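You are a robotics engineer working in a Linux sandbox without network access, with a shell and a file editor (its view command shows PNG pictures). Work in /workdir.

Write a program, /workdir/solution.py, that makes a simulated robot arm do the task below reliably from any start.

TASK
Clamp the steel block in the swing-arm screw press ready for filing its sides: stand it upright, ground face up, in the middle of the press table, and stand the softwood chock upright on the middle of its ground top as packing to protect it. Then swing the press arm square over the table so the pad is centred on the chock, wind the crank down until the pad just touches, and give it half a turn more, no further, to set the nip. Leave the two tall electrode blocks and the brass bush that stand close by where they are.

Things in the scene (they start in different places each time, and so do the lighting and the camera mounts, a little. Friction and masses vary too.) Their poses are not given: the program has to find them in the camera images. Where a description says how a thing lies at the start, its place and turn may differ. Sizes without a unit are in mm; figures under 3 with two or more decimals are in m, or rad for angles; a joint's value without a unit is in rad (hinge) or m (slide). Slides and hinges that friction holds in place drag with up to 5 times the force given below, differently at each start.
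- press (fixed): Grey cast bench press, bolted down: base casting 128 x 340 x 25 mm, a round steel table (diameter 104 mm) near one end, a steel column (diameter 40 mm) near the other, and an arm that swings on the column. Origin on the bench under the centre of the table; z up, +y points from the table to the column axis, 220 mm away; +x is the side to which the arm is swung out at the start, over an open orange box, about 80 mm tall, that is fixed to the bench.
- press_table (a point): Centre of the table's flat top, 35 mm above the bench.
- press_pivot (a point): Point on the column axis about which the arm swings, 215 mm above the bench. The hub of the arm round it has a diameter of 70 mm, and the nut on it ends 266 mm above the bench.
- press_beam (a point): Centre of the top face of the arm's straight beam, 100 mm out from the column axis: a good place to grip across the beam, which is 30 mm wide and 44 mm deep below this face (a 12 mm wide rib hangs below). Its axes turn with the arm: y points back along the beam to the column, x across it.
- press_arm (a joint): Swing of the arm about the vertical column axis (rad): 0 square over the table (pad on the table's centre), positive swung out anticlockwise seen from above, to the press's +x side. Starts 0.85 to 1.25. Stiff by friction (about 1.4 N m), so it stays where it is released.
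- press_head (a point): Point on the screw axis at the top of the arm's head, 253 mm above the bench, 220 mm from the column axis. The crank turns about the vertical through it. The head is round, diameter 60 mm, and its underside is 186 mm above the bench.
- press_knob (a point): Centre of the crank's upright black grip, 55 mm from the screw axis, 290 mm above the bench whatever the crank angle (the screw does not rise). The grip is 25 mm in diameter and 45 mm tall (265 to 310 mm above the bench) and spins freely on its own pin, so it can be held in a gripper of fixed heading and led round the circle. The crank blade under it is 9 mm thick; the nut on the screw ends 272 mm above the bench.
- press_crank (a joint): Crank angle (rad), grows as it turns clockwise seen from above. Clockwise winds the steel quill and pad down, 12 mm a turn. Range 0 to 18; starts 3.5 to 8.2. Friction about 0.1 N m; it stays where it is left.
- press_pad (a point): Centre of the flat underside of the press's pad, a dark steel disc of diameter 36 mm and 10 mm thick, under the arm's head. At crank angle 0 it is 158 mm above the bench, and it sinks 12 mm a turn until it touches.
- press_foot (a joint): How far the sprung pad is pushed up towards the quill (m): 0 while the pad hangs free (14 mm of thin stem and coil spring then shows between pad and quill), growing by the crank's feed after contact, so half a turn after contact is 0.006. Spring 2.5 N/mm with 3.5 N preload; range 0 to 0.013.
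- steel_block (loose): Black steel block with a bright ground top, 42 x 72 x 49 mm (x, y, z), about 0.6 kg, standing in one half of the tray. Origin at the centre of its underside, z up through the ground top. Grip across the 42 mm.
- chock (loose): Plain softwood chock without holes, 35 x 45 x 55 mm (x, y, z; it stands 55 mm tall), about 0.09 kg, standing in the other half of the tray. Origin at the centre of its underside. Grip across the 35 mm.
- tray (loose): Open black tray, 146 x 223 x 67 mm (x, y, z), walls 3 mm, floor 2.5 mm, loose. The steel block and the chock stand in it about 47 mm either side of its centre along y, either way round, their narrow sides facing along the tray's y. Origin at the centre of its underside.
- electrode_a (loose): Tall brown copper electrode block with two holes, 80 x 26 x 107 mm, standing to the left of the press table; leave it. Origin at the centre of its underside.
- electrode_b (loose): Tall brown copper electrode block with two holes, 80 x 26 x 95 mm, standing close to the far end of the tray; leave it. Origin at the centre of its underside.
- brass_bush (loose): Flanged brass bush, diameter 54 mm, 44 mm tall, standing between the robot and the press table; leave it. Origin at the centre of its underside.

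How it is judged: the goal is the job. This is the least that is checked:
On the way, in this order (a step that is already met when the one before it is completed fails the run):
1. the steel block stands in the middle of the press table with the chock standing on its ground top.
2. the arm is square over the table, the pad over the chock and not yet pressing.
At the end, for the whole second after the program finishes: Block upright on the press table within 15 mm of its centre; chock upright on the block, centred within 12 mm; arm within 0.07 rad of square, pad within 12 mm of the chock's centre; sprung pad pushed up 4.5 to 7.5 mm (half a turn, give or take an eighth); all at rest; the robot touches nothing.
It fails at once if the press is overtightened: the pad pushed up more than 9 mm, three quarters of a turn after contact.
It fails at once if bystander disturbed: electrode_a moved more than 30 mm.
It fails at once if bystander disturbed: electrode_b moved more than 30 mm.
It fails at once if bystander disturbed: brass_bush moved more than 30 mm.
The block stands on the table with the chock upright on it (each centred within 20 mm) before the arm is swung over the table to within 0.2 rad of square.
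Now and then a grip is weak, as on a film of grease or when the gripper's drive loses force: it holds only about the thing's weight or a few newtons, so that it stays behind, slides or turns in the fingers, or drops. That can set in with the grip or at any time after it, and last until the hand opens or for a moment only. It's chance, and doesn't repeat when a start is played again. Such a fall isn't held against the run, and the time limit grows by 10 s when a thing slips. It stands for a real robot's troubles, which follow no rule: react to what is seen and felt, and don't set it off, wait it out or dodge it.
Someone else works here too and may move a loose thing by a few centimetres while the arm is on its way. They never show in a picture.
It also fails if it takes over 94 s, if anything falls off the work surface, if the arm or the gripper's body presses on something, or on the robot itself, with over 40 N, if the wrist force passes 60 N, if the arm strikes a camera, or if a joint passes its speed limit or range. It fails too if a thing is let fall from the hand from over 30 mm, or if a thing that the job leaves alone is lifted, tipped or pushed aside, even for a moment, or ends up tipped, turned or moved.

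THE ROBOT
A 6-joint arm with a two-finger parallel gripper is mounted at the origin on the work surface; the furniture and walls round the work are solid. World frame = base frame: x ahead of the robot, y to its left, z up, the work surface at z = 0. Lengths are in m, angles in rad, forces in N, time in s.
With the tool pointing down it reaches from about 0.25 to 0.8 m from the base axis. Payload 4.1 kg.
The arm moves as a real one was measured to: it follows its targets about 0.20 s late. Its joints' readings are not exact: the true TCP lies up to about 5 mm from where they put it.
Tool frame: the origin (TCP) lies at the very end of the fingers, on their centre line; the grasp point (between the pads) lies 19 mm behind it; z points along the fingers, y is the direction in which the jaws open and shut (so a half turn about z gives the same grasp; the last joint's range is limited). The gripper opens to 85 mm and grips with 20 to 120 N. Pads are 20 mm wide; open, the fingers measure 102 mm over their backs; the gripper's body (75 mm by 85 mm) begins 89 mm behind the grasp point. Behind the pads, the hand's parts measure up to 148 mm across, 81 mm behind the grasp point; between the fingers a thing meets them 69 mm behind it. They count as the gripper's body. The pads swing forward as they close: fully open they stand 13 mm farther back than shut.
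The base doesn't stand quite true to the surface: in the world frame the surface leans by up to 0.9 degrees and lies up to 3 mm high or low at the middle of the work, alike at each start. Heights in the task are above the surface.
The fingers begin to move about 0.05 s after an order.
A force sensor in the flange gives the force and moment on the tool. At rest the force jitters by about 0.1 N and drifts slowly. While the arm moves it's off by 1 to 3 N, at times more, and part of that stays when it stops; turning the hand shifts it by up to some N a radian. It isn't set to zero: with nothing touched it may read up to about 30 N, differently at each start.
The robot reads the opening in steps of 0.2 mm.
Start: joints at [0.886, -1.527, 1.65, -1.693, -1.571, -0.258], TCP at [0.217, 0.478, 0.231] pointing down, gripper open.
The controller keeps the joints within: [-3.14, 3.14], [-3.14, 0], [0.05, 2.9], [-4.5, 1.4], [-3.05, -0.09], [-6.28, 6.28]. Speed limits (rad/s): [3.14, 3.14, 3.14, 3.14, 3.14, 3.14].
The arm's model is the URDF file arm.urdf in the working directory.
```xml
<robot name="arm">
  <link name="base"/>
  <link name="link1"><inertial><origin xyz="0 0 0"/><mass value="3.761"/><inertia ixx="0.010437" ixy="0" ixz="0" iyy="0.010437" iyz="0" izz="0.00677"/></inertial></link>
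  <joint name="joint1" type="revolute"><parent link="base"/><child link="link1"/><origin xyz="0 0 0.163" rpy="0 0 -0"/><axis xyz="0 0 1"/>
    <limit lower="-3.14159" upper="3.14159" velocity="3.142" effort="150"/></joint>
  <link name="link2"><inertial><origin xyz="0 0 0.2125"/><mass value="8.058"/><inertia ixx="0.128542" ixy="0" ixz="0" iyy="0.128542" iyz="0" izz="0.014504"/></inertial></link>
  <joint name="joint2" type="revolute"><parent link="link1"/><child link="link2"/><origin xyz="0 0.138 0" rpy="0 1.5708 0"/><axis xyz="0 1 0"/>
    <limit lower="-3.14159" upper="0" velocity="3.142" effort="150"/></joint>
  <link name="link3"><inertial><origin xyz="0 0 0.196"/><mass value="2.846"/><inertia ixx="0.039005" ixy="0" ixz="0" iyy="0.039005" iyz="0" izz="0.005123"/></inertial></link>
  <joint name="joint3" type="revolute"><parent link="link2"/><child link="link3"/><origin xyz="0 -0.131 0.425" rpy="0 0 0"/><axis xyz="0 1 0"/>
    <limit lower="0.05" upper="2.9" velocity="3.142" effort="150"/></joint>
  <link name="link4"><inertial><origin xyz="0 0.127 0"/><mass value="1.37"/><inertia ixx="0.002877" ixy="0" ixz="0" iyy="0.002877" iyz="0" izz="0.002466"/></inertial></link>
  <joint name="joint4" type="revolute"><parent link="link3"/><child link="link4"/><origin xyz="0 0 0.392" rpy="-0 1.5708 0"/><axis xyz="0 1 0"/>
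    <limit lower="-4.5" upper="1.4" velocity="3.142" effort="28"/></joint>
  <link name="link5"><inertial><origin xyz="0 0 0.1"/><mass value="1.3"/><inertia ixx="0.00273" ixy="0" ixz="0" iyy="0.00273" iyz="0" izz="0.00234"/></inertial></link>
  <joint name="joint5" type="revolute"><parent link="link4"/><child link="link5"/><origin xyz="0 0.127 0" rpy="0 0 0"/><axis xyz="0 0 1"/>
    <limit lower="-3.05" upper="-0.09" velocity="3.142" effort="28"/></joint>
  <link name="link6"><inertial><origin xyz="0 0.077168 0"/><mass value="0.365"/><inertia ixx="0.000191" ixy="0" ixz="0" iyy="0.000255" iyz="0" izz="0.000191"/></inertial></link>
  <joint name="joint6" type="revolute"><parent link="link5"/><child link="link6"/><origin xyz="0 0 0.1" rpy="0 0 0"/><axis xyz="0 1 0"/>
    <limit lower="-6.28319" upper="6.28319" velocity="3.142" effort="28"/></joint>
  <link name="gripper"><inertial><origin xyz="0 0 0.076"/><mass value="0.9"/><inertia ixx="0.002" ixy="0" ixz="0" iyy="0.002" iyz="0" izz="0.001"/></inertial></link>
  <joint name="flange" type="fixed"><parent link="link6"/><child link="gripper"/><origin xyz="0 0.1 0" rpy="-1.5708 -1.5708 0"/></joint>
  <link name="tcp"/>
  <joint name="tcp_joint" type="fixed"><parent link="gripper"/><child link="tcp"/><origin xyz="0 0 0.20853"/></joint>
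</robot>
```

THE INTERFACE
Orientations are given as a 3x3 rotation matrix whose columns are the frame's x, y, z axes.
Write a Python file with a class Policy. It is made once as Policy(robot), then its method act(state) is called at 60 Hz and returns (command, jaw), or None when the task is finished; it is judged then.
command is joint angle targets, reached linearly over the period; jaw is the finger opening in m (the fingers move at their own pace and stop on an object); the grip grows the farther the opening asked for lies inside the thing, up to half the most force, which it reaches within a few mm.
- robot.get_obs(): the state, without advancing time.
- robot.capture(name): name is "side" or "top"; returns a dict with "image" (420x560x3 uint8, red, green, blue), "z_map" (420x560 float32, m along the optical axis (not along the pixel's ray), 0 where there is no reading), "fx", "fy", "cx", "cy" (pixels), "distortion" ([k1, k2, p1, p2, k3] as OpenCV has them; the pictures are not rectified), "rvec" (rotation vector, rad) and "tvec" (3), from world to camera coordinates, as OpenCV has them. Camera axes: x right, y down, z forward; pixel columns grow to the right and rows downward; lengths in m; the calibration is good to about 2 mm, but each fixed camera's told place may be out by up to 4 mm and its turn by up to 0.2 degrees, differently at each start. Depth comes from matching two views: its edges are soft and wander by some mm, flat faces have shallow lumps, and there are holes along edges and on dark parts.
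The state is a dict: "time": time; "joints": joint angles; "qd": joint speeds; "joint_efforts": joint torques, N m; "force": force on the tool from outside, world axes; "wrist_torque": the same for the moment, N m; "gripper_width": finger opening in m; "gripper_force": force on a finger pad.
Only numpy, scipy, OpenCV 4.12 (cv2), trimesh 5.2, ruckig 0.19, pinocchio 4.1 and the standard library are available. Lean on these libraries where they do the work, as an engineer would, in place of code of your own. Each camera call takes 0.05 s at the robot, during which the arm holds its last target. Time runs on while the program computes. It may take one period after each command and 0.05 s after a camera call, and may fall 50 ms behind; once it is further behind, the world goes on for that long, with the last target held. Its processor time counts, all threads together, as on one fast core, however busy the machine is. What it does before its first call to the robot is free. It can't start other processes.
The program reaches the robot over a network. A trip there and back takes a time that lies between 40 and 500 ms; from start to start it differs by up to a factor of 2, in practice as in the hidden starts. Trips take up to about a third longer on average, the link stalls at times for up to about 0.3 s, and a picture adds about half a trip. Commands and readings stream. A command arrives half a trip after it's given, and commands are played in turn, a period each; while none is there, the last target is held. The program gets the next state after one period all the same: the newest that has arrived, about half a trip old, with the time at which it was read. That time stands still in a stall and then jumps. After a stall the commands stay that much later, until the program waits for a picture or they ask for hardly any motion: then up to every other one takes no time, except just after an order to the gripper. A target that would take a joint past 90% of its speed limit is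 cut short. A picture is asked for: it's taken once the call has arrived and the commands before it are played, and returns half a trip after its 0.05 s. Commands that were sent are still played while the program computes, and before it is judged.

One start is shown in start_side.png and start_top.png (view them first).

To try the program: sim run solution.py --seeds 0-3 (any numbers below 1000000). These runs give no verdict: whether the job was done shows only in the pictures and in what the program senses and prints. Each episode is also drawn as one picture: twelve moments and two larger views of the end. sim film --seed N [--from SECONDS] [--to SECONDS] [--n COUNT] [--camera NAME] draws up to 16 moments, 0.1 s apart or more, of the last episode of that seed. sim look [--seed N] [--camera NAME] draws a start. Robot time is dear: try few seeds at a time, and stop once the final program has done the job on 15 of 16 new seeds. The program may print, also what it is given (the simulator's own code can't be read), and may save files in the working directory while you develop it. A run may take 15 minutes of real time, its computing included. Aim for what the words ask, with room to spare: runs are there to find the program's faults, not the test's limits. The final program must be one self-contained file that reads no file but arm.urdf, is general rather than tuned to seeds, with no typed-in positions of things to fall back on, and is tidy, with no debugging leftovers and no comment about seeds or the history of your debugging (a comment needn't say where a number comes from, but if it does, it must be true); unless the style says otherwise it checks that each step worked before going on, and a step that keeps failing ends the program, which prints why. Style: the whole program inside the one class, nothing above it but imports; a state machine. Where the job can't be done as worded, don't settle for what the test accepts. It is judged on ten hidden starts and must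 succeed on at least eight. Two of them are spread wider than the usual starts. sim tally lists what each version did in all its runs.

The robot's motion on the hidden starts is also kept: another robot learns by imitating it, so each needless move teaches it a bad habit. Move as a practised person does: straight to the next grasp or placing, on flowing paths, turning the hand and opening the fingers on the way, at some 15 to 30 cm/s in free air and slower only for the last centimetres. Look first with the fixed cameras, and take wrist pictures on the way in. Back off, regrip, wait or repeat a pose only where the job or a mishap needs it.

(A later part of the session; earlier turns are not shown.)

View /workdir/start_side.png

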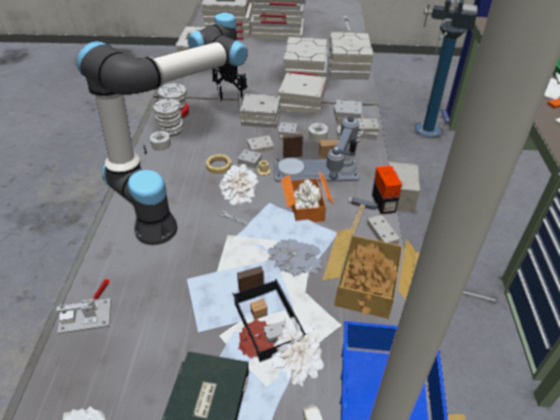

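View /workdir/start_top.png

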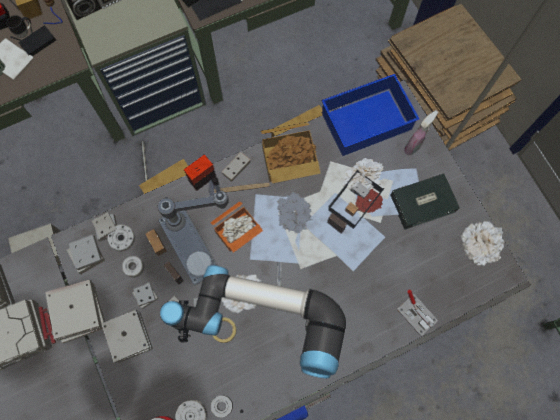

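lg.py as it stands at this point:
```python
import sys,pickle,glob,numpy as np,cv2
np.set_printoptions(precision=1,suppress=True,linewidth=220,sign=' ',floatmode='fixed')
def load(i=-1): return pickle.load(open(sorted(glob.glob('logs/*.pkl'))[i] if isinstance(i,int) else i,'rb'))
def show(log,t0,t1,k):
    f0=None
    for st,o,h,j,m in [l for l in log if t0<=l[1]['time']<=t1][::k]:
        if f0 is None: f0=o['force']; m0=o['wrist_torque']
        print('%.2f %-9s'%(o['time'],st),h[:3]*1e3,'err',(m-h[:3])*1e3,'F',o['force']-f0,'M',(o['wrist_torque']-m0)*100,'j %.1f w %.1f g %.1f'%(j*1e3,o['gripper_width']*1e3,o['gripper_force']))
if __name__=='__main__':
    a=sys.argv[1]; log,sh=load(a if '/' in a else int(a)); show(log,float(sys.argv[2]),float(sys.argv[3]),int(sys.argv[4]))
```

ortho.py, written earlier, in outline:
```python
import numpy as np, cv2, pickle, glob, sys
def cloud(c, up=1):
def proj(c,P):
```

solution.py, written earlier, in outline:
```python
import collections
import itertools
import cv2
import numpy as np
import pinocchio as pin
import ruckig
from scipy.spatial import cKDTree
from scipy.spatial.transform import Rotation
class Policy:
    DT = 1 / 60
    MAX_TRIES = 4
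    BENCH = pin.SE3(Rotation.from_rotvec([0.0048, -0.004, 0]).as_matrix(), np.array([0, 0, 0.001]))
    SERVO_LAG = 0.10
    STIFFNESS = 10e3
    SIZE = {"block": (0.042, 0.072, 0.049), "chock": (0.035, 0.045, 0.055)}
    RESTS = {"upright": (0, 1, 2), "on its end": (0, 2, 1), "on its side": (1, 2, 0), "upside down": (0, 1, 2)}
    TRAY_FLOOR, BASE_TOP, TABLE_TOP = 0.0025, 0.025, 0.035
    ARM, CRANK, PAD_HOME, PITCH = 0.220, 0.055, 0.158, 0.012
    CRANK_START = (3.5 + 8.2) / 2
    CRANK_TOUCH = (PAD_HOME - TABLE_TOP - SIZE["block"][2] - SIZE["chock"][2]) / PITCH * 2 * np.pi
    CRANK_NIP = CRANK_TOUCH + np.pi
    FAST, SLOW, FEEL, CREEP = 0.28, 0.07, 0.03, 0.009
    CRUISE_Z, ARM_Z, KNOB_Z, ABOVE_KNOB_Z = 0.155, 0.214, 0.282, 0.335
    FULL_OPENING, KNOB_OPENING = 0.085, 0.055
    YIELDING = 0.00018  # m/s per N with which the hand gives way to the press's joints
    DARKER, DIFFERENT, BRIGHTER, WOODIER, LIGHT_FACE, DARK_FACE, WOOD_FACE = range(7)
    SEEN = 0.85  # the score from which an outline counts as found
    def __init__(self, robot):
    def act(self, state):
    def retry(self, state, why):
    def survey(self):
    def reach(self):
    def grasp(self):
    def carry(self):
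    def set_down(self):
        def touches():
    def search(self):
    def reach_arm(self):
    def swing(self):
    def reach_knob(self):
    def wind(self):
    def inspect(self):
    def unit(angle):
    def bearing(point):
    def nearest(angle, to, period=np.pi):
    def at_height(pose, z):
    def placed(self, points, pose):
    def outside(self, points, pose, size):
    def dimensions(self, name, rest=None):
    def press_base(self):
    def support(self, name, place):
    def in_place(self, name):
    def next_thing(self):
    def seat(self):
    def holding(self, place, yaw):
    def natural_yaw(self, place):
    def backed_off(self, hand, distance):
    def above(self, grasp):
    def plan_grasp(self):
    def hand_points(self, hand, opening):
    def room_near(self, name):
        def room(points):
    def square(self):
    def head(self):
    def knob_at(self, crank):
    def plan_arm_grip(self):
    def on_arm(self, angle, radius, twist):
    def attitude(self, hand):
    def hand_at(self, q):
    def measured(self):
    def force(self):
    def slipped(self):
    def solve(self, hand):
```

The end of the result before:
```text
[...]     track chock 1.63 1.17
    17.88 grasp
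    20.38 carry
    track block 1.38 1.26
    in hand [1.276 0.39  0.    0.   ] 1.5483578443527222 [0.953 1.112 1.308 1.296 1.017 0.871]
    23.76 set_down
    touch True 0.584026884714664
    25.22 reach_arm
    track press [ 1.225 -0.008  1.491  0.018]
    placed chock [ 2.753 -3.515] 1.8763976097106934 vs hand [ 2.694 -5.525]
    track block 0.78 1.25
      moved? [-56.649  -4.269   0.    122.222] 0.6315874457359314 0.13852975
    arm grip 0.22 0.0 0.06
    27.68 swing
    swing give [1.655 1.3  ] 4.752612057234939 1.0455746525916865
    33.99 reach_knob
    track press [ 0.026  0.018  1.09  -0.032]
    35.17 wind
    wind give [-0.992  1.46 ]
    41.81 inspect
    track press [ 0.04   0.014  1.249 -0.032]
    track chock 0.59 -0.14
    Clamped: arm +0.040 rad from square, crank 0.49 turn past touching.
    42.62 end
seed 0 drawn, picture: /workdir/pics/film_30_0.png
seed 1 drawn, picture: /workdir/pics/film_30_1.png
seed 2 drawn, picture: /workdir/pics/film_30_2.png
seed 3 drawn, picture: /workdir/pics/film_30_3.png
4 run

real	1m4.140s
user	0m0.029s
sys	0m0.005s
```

```bash
cd /workdir; cat solution.py tail.py > exp.py; cat >> exp.py <<'E'
B2=Policy
class Policy(B2):
    def wind(s):
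        yield from s.descend(np.array([*s.knob_at(s.crank), s.KNOB_Z, s.hand[3], 0]))
        yield from s.grip(0.020)
        for goal in np.arange(s.CRANK_TOUCH-3.0, s.CRANK_NIP+.01, 0.5):
            if goal<s.crank: continue
            a=s.crank
            for d in s.profile((goal-a)*s.CRANK,0.08,acceleration=.3):
                s.crank=a+d/s.CRANK; s.hand[:2]=s.knob_at(s.crank); yield
            yield from s.settle(.0007)
            s.hand[4]=0
            for k in range(3): s.robot.capture('side'); s.shots[-1]=s.shots[-1]+(s.crank,s.head())
        yield from s.release(.055)
        return 'end'
E
sim run exp.py --seeds 2 | tail -5
cat > t9.py <<'E'
from lg import *
from solution import Policy
np.set_printoptions(precision=2)
log,sh=load(-1); p=Policy(None); p.obs=log[0][1]; p.q=p.obs['joints']
S=[s for s in sh if len(s)>5]; v=p.prepare('side',S[0][3]); h=S[0][6]
u,w=np.round(p.project(v,np.r_[h,.145])[0]).astype(int); px=p.project(v,np.r_[h,.145])[0,1]-p.project(v,np.r_[h,.146])[0,1]
T=[];Y=[]
for i in range(0,len(S),3):
    im=np.mean([s[3]['image'] for s in S[i:i+3]],0); c=im[w-16:w+16,u-12:u+12]
    T.append(cv2.resize(c[...,::-1].astype(np.uint8),None,fx=11,fy=11,interpolation=cv2.INTER_CUBIC))
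    wood=(c[...,0]-c[...,2]); prof=wood[:,10:15].mean(1); Y.append(prof)
    print('%.2f'%(S[i][5]-p.CRANK_TOUCH),prof[13:26].round(0), 'sum',prof[13:26].sum().round(1))
print('px/mm',px)
T+=[0*T[0]]*(-len(T)%7); cv2.imwrite('pics/a.png',np.vstack([np.hstack(T[i:i+7]) for i in range(0,len(T),7)]))
E
python3 t9.py
```

View /workdir/pics/a.png

```text
    track press [-0.016 -0.006  1.512 -0.002]
    33.17 wind
    51.31 end
seed 2 drawn, picture: /workdir/pics/film_31_2.png
1 run
Traceback (most recent call last):
  File "/workdir/t9.py", line 4, in <module>
    log,sh=load(-1); p=Policy(None); p.obs=log[0][1]; p.q=p.obs['joints']
           ~~~~^^^^
  File "/workdir/lg.py", line 3, in load
    def load(i=-1): return pickle.load(open(sorted(glob.glob('logs/*.pkl'))[i] if isinstance(i,int) else i,'rb'))
                           ~~~~~~~~~~~^^^^^^^^^^^^^^^^^^^^^^^^^^^^^^^^^^^^^^^^^^^^^^^^^^^^^^^^^^^^^^^^^^^^^^^^^^^
_pickle.UnpicklingError: pickle data was truncated
```

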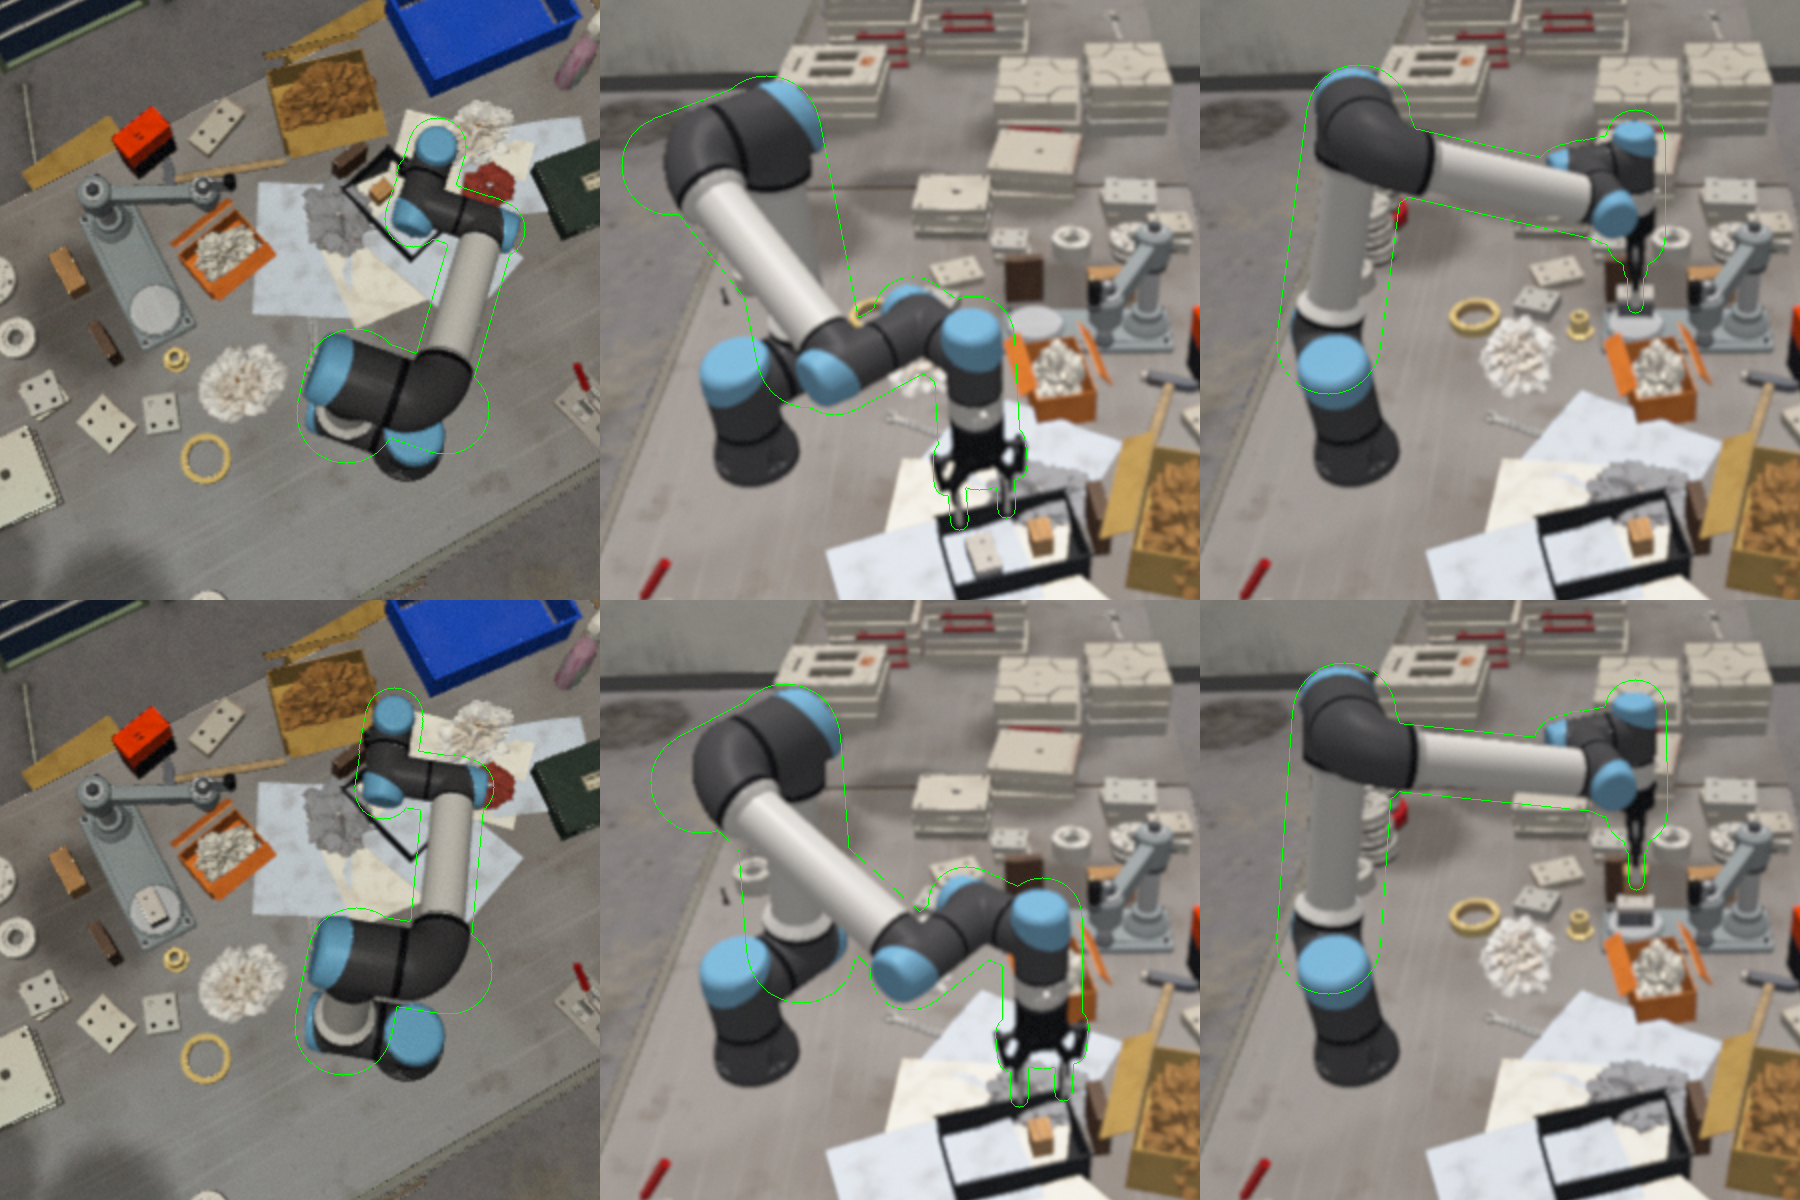

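```bash
cd /workdir; ls -l logs; df -h . | tail -1; cat > sal.py <<'E'
import pickle,glob,io
f=sorted(glob.glob('logs/*.pkl'))[-1]
u=pickle._Unpickler(open(f,'rb'))
try: u.load()
except Exception as e: print('err',e)
st=u.metastack+[u.stack]; print([len(x) for x in st])
log=st[0][0]; sh=[x for s in st[1:2] for x in s if isinstance(x,tuple)]
print(len(log),len(sh)); pickle.dump((log,sh),open('exp.pkl','wb'))
E
python3 sal.py
```

```text
total 183640
-rw-r--r-- 1 agent agent 24192509 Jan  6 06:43 1799217751_1580.pkl
-rw-r--r-- 1 agent agent 24141381 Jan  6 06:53 1799218380_1760.pkl
-rw-r--r-- 1 agent agent 24113691 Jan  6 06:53 1799218380_1761.pkl
-rw-r--r-- 1 agent agent 24256436 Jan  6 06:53 1799218380_1762.pkl
-rw-r--r-- 1 agent agent 24225581 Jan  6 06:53 1799218380_1763.pkl
-rw-r--r-- 1 agent agent 67108864 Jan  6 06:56 1799218479_1843.pkl
/dev/vda        252G  2.9G   79G   4% /
err 
[2, 39, 4, 4, 5]
2632 39
```

```bash
cd /workdir; sed -i "s/load(-1)/load('.\/exp.pkl')/" t9.py; python3 t9.py
```

View /workdir/pics/a.png

```text
-3.00 [ -8.00 -14.00 -18.00  -9.00  35.00  76.00  87.00  76.00  59.00  55.00  56.00  57.00  56.00] sum 508.0
-2.50 [ -7.00 -12.00 -17.00 -13.00  23.00  63.00  79.00  73.00  59.00  55.00  56.00  58.00  57.00] sum 473.9
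-2.00 [ -2.00 -10.00 -17.00 -16.00  14.00  54.00  72.00  70.00  59.00  54.00  56.00  58.00  56.00] sum 449.1
-1.50 [ -2.00  -8.00 -15.00 -17.00   5.00  43.00  66.00  68.00  59.00  55.00  56.00  58.00  57.00] sum 423.6
-1.00 [ -2.00  -9.00 -14.00 -17.00  -1.00  36.00  62.00  67.00  60.00  55.00  56.00  57.00  57.00] sum 405.5
-0.50 [ -2.00  -9.00 -15.00 -18.00 -11.00  21.00  54.00  65.00  59.00  55.00  56.00  57.00  56.00] sum 370.4
0.00 [ -2.00  -6.00 -11.00 -15.00 -13.00  12.00  45.00  60.00  58.00  55.00  57.00  57.00  56.00] sum 353.6
0.50 [ -1.00  -5.00 -10.00 -15.00 -14.00  12.00  45.00  60.00  58.00  55.00  56.00  57.00  57.00] sum 354.6
1.00 [ -1.00  -6.00 -12.00 -15.00 -13.00  12.00  45.00  60.00  59.00  55.00  56.00  58.00  57.00] sum 355.1
px/mm 0.2106886332445015
```

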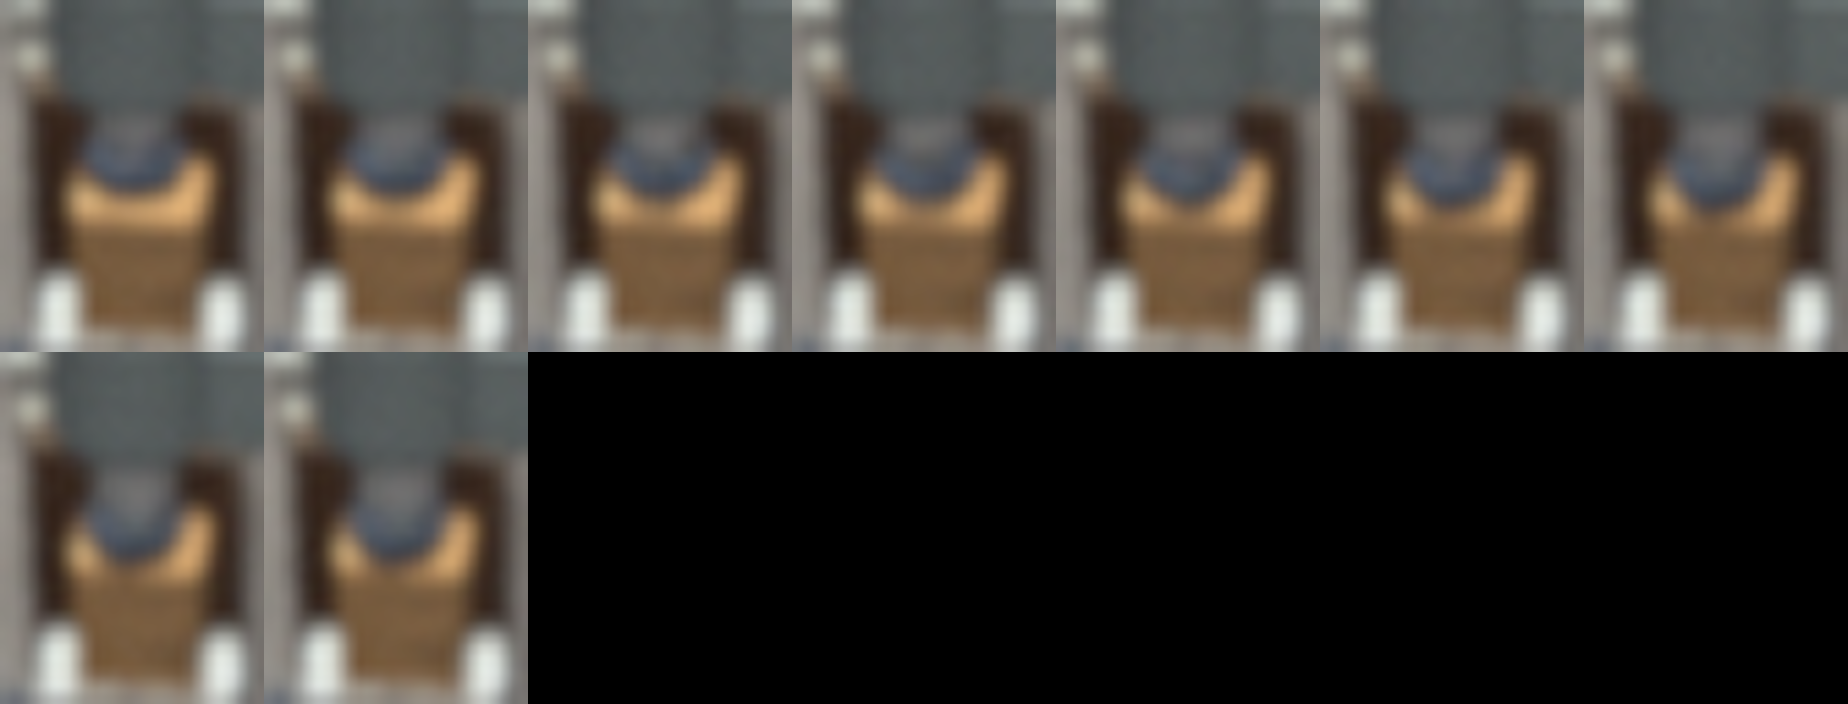

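```bash
cd /workdir; rm logs/1799218479_1843.pkl; cat > fin.py <<'E'
from lg import *; from ortho import proj
T=[]
for a in sys.argv[1:]:
    log,sh=load(a if '/' in a else int(a)); h=[l[2] for l in log if l[0]=='set_down'][-1]; col=[]
    for t,st,n,c,_ in [s for s in sh if s[1]=='reach_knob'][-1:]+sh[-2:]:
        u,v=np.round(proj(c,[h[0],h[1],.17 if n=='side' else .12])[0]).astype(int); r=38 if n=='side' else 25
        col.append(cv2.resize(np.ascontiguousarray(c['image'][v-r:v+r,u-r:u+r,::-1]),(400,400),interpolation=cv2.INTER_CUBIC))
    T.append(np.vstack(col))
cv2.imwrite('pics/a.png',np.hstack(T))
E
python3 fin.py -4 -3 -2 -1; python3 lg.py -2 29 41.9 12
```

View /workdir/pics/a.png

```text
29.01 swing     [ 615.3  129.6  335.0] err [ 0.0 -0.0  0.0] F [ 0.0  0.0  0.0] M [ 0.0  0.0  0.0] j 85.0 w 85.0 g 0.0
29.21 swing     [ 614.2  130.4  325.2] err [ 1.1 -0.8  9.5] F [-0.3 -0.1  0.3] M [ 0.9 -0.5  0.4] j 85.0 w 85.0 g 0.0
29.41 swing     [ 613.5  130.9  288.3] err [ 0.7 -0.4 33.8] F [ 0.6 -0.2  2.6] M [ 2.7 -0.7  0.6] j 85.0 w 85.0 g 0.0
29.61 swing     [ 613.5  130.9  249.2] err [  0.1   0.0  34.4] F [ 0.3  0.6  0.3] M [ 0.7 -0.4  0.9] j 85.0 w 85.0 g 0.0
29.81 swing     [ 613.5  130.9  234.1] err [-0.2  0.0 12.5] F [ 0.1 -0.1 -1.1] M [ 2.0 -1.8  0.2] j 85.0 w 85.0 g 0.0
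30.01 swing     [ 613.5  130.9  222.3] err [-0.0 -0.0 10.6] F [ 0.3 -0.2  1.0] M [ 1.0 -0.1  0.4] j 85.0 w 85.0 g 0.0
30.21 swing     [ 613.5  130.9  214.0] err [ 0.0  0.0  6.8] F [ 0.3 -0.5  0.5] M [ 1.9 -0.2 -0.2] j 85.0 w 85.0 g 0.0
30.41 swing     [ 613.5  130.9  214.0] err [-0.1 -0.0 -0.1] F [ 0.4 -0.4  0.1] M [ 0.7 -0.5  0.3] j 57.0 w 85.0 g 0.0
30.61 swing     [ 613.5  130.9  214.0] err [-0.0  0.0 -0.0] F [-6.8  1.0  9.9] M [  63.1  267.8    4.1] j 57.0 w 60.3 g 4.6
30.81 swing     [ 613.0  131.1  214.2] err [ 0.5 -0.1  0.4] F [-2.4 -0.2  7.5] M [   4.1  128.7   24.7] j 57.0 w 57.6 g 34.7
31.01 swing     [ 605.8  133.3  214.4] err [ 7.1 -2.1  0.2] F [ 4.8 -0.7  3.4] M [ -9.5 -65.5  65.2] j 57.0 w 57.6 g 34.6
31.21 swing     [ 589.2  139.4  214.5] err [15.3 -5.7  0.1] F [ 4.7 -1.1  2.5] M [-25.6 -62.4  72.5] j 57.0 w 57.6 g 34.6
31.41 swing     [ 566.5  150.3  214.6] err [ 20.5 -10.2   0.1] F [ 4.3 -2.9  2.3] M [-65.7 -33.4  82.4] j 57.0 w 57.6 g 34.6
31.61 swing     [ 544.5  164.3  214.7] err [ 19.6 -12.9   0.0] F [ 2.1 -5.0  2.4] M [-105.2   20.4   82.0] j 57.0 w 57.6 g 34.6
31.81 swing     [ 524.3  180.6  214.8] err [ 17.9 -15.1   0.0] F [ 0.5 -6.6  2.8] M [-132.1   73.5   88.1] j 57.0 w 57.6 g 34.7
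32.01 swing     [ 506.1  199.2  214.8] err [ 15.9 -17.1  -0.0] F [-1.2 -7.3  2.9] M [-144.7  118.8   92.5] j 57.0 w 57.6 g 34.7
32.21 swing     [ 490.1  219.8  215.0] err [ 13.8 -18.9  -0.1] F [-3.1 -7.9  3.8] M [-148.5  151.8   92.3] j 57.0 w 57.6 g 34.7
32.41 swing     [ 476.7  242.2  215.1] err [ 11.5 -20.4  -0.1] F [-3.5 -8.5  3.6] M [-135.5  158.0   89.2] j 57.0 w 57.6 g 34.7
32.61 swing     [ 466.0  266.0  215.2] err [  9.1 -21.6  -0.1] F [-3.0 -8.8  1.9] M [-124.2  158.9   84.6] j 57.0 w 57.6 g 34.6
32.81 swing     [ 458.6  289.7  215.3] err [  6.1 -21.3  -0.2] F [-4.1 -6.1  2.3] M [-115.8  150.9   77.6] j 57.0 w 57.6 g 34.6
33.01 swing     [ 455.0  306.0  215.3] err [  2.5 -14.4  -0.3] F [-4.7 -6.8  0.9] M [-101.2  146.6   64.0] j 57.0 w 57.6 g 34.5
33.21 swing     [ 453.8  313.0  215.3] err [ 0.6 -6.2 -0.3] F [-3.2 -5.2 -0.5] M [-86.5 110.0  57.9] j 57.0 w 57.6 g 34.5
33.41 swing     [ 453.2  317.6  215.3] err [ 0.3 -4.4 -0.3] F [-1.1 -5.9 -0.8] M [-83.9  71.9  63.9] j 57.0 w 57.6 g 34.5
33.61 swing     [ 452.4  324.3  215.3] err [ 0.4 -6.2 -0.2] F [-0.8 -5.3 -0.5] M [-83.7  69.5  70.8] j 57.0 w 57.6 g 34.5
33.81 swing     [ 452.3  325.7  215.3] err [-0.1 -1.4 -0.2] F [-1.1 -4.6 -0.5] M [-78.0  64.3  59.9] j 85.0 w 57.6 g 34.5
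34.01 reach_knob [ 452.3  325.7  215.3] err [-0.1 -0.1 -0.4] F [ 0.8 -1.4  0.5] M [-2.1 -1.3  3.1] j 85.0 w 67.4 g 0.0
34.21 reach_knob [ 452.3  325.7  225.2] err [-0.1 -0.0 -9.7] F [ 1.2 -1.1 -0.1] M [ 0.0 -1.8  3.2] j 85.0 w 85.0 g 0.0
34.41 reach_knob [ 452.3  325.7  264.8] err [ -0.2  -0.1 -36.5] F [-0.1 -1.7 -2.0] M [ 0.3 -1.1  3.3] j 85.0 w 85.0 g 0.0
34.61 reach_knob [ 452.4  325.7  320.3] err [ -0.1  -0.0 -49.6] F [ 1.2 -0.9 -0.4] M [-1.0  0.0  3.5] j 85.0 w 85.0 g 0.0
34.81 reach_knob [ 487.9  335.2  337.4] err [-32.9  -8.6 -11.3] F [-2.8 -1.3  2.2] M [-12.3  39.1   3.5] j 85.0 w 85.0 g 0.0
35.01 reach_knob [ 506.1  340.1  335.1] err [-15.3  -4.1   2.4] F [ 1.4  0.2 -0.4] M [  1.9 -12.6   2.4] j 85.0 w 85.0 g 0.0
35.52 wind      [ 506.9  340.3  334.9] err [ 0.0  0.0  0.1] F [ 0.2 -1.2  0.1] M [-0.0  1.3  1.9] j 55.0 w 55.1 g 0.0
35.73 wind      [ 506.6  339.3  324.2] err [  0.3   0.9  10.3] F [ 0.6 -1.3  1.1] M [-0.1 -1.0  4.0] j 55.0 w 54.9 g 0.0
35.92 wind      [ 506.5  338.9  305.7] err [  0.2   0.4  16.2] F [ 0.4  0.5  1.3] M [-1.2 -1.8  3.0] j 55.0 w 54.9 g 0.0
36.12 wind      [ 506.5  338.9  295.6] err [-0.1 -0.1  9.0] F [ 0.8 -0.7  0.6] M [-0.9 -0.8  3.9] j 55.0 w 54.9 g 0.0
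36.33 wind      [ 506.5  338.9  283.3] err [  0.0   0.0  10.8] F [ 0.8 -0.6  1.1] M [-1.4 -1.8  2.6] j 55.0 w 54.9 g 0.0
36.52 wind      [ 506.5  338.9  282.0] err [-0.1 -0.0  0.8] F [ 0.9 -1.3  0.2] M [-0.3 -1.6  3.7] j 20.0 w 54.9 g 0.0
36.73 wind      [ 506.5  338.9  282.0] err [-0.0 -0.0 -0.1] F [ 0.8 -1.1  0.5] M [-0.6 -2.2  3.3] j 20.0 w 40.4 g 0.0
36.92 wind      [ 506.5  338.9  282.0] err [ 0.1  0.3  0.5] F [ 0.4 -0.1  5.4] M [ 34.9   5.0   3.6] j 20.0 w 21.1 g 46.3
37.12 wind      [ 507.6  335.4  282.0] err [-0.9  3.7  0.5] F [ 0.4  0.6  5.4] M [ 59.4   7.7   2.8] j 20.0 w 21.1 g 46.3
37.33 wind      [ 509.4  320.5  282.0] err [-1.6 14.0  0.5] F [-1.7  1.4  6.7] M [ 58.0  85.8   4.3] j 20.0 w 21.1 g 46.3
37.52 wind      [ 503.4  296.8  282.0] err [  5.0  21.8   0.4] F [-8.0  3.1  8.7] M [ 116.4  288.9    4.2] j 20.0 w 21.1 g 46.5
37.73 wind      [ 486.4  277.2  282.0] err [ 14.7  18.2   0.5] F [-4.3  4.7  6.7] M [ 186.6  160.0    5.4] j 20.0 w 21.1 g 46.4
37.92 wind      [ 462.5  267.4  282.0] err [ 21.3   9.2   0.6] F [ 0.5  5.9  4.7] M [ 212.2   45.2    4.9] j 20.0 w 21.1 g 46.3
38.12 wind      [ 436.7  269.6  282.0] err [23.1 -1.5  0.6] F [ 3.0  5.6  3.8] M [201.5 -47.8   5.4] j 20.0 w 21.1 g 46.2
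38.33 wind      [ 414.8  283.2  282.0] err [ 19.8 -12.0   0.7] F [ 4.2  1.7  5.1] M [  87.6 -105.5    4.6] j 20.0 w 21.1 g 46.3
38.52 wind      [ 401.3  305.2  282.0] err [ 12.0 -19.9   0.8] F [ 2.0 -4.8  8.9] M [-69.5 -27.8   0.8] j 20.0 w 21.1 g 46.5
38.73 wind      [ 399.3  330.9  282.0] err [  1.5 -23.0   0.7] F [-2.7 -5.0  8.5] M [-107.5  106.3    1.5] j 20.0 w 21.1 g 46.6
38.92 wind      [ 409.0  354.6  282.0] err [ -9.3 -20.9   0.7] F [-6.1 -3.3  8.2] M [-43.2 146.9   0.9] j 20.0 w 21.1 g 46.6
39.12 wind      [ 428.5  371.3  282.0] err [-17.9 -14.3   0.7] F [-3.3 -1.0  7.6] M [   7.0  120.1    2.9] j 20.0 w 21.1 g 46.5
39.33 wind      [ 453.5  377.3  282.0] err [-22.5  -4.5   0.6] F [-2.6  0.3  6.0] M [ 36.0  91.7   3.0] j 20.0 w 21.1 g 46.4
39.52 wind      [ 478.5  371.2  282.0] err [-22.3   6.3   0.6] F [-2.6  0.9  6.6] M [ 65.6  66.2   5.0] j 20.0 w 21.1 g 46.4
39.73 wind      [ 498.0  354.4  282.0] err [-17.1  15.8   0.5] F [-1.5  2.7  5.8] M [ 111.1   23.9    5.6] j 20.0 w 21.1 g 46.3
39.92 wind      [ 507.7  330.6  282.0] err [-8.0 21.9  0.6] F [ 1.3  3.3  5.8] M [116.9 -31.6   3.4] j 20.0 w 21.1 g 46.3
40.12 wind      [ 505.5  305.0  282.0] err [  2.7  23.1   0.4] F [ 1.7  1.5  4.9] M [ 89.3 -48.3   4.1] j 20.0 w 21.1 g 46.3
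40.33 wind      [ 494.0  285.4  282.0] err [ 10.7  17.2   0.5] F [ 2.6  2.0  4.9] M [ 75.0 -37.2   3.7] j 20.0 w 21.1 g 46.3
40.52 wind      [ 484.6  277.3  282.0] err [ 8.4  7.2  0.6] F [ 1.3  1.2  4.8] M [ 78.0 -29.7   4.1] j 20.0 w 21.1 g 46.2
40.73 wind      [ 475.9  272.5  282.0] err [ 8.1  4.5  0.6] F [ 2.4  1.4  5.0] M [ 79.8 -40.9   2.6] j 20.0 w 21.1 g 46.3
40.92 wind      [ 461.2  268.3  282.0] err [ 13.6   3.8   0.6] F [ 3.8  1.4  5.6] M [ 64.3 -66.1   4.0] j 20.0 w 21.1 g 46.4
41.10 wind      [ 445.2  268.4  282.0] err [ 16.6   0.2   0.6] F [ 3.3  0.0  6.0] M [ 46.4 -75.6   3.4] j 20.0 w 21.1 g 46.3
41.33 wind      [ 433.0  271.7  282.0] err [12.7 -3.3  0.6] F [ 4.4  0.4  6.2] M [ 58.5 -89.8   3.8] j 20.0 w 21.1 g 46.3
41.52 wind      [ 430.6  272.8  282.0] err [ 3.9 -1.5  0.7] F [ 2.9 -0.8  6.0] M [  7.0 -80.8   2.4] j 20.0 w 21.1 g 46.3
41.73 wind      [ 430.6  272.8  282.0] err [ 0.6 -0.1  0.7] F [ 3.3 -2.4  7.3] M [-24.2 -71.8   2.9] j 55.0 w 21.1 g 46.5
```

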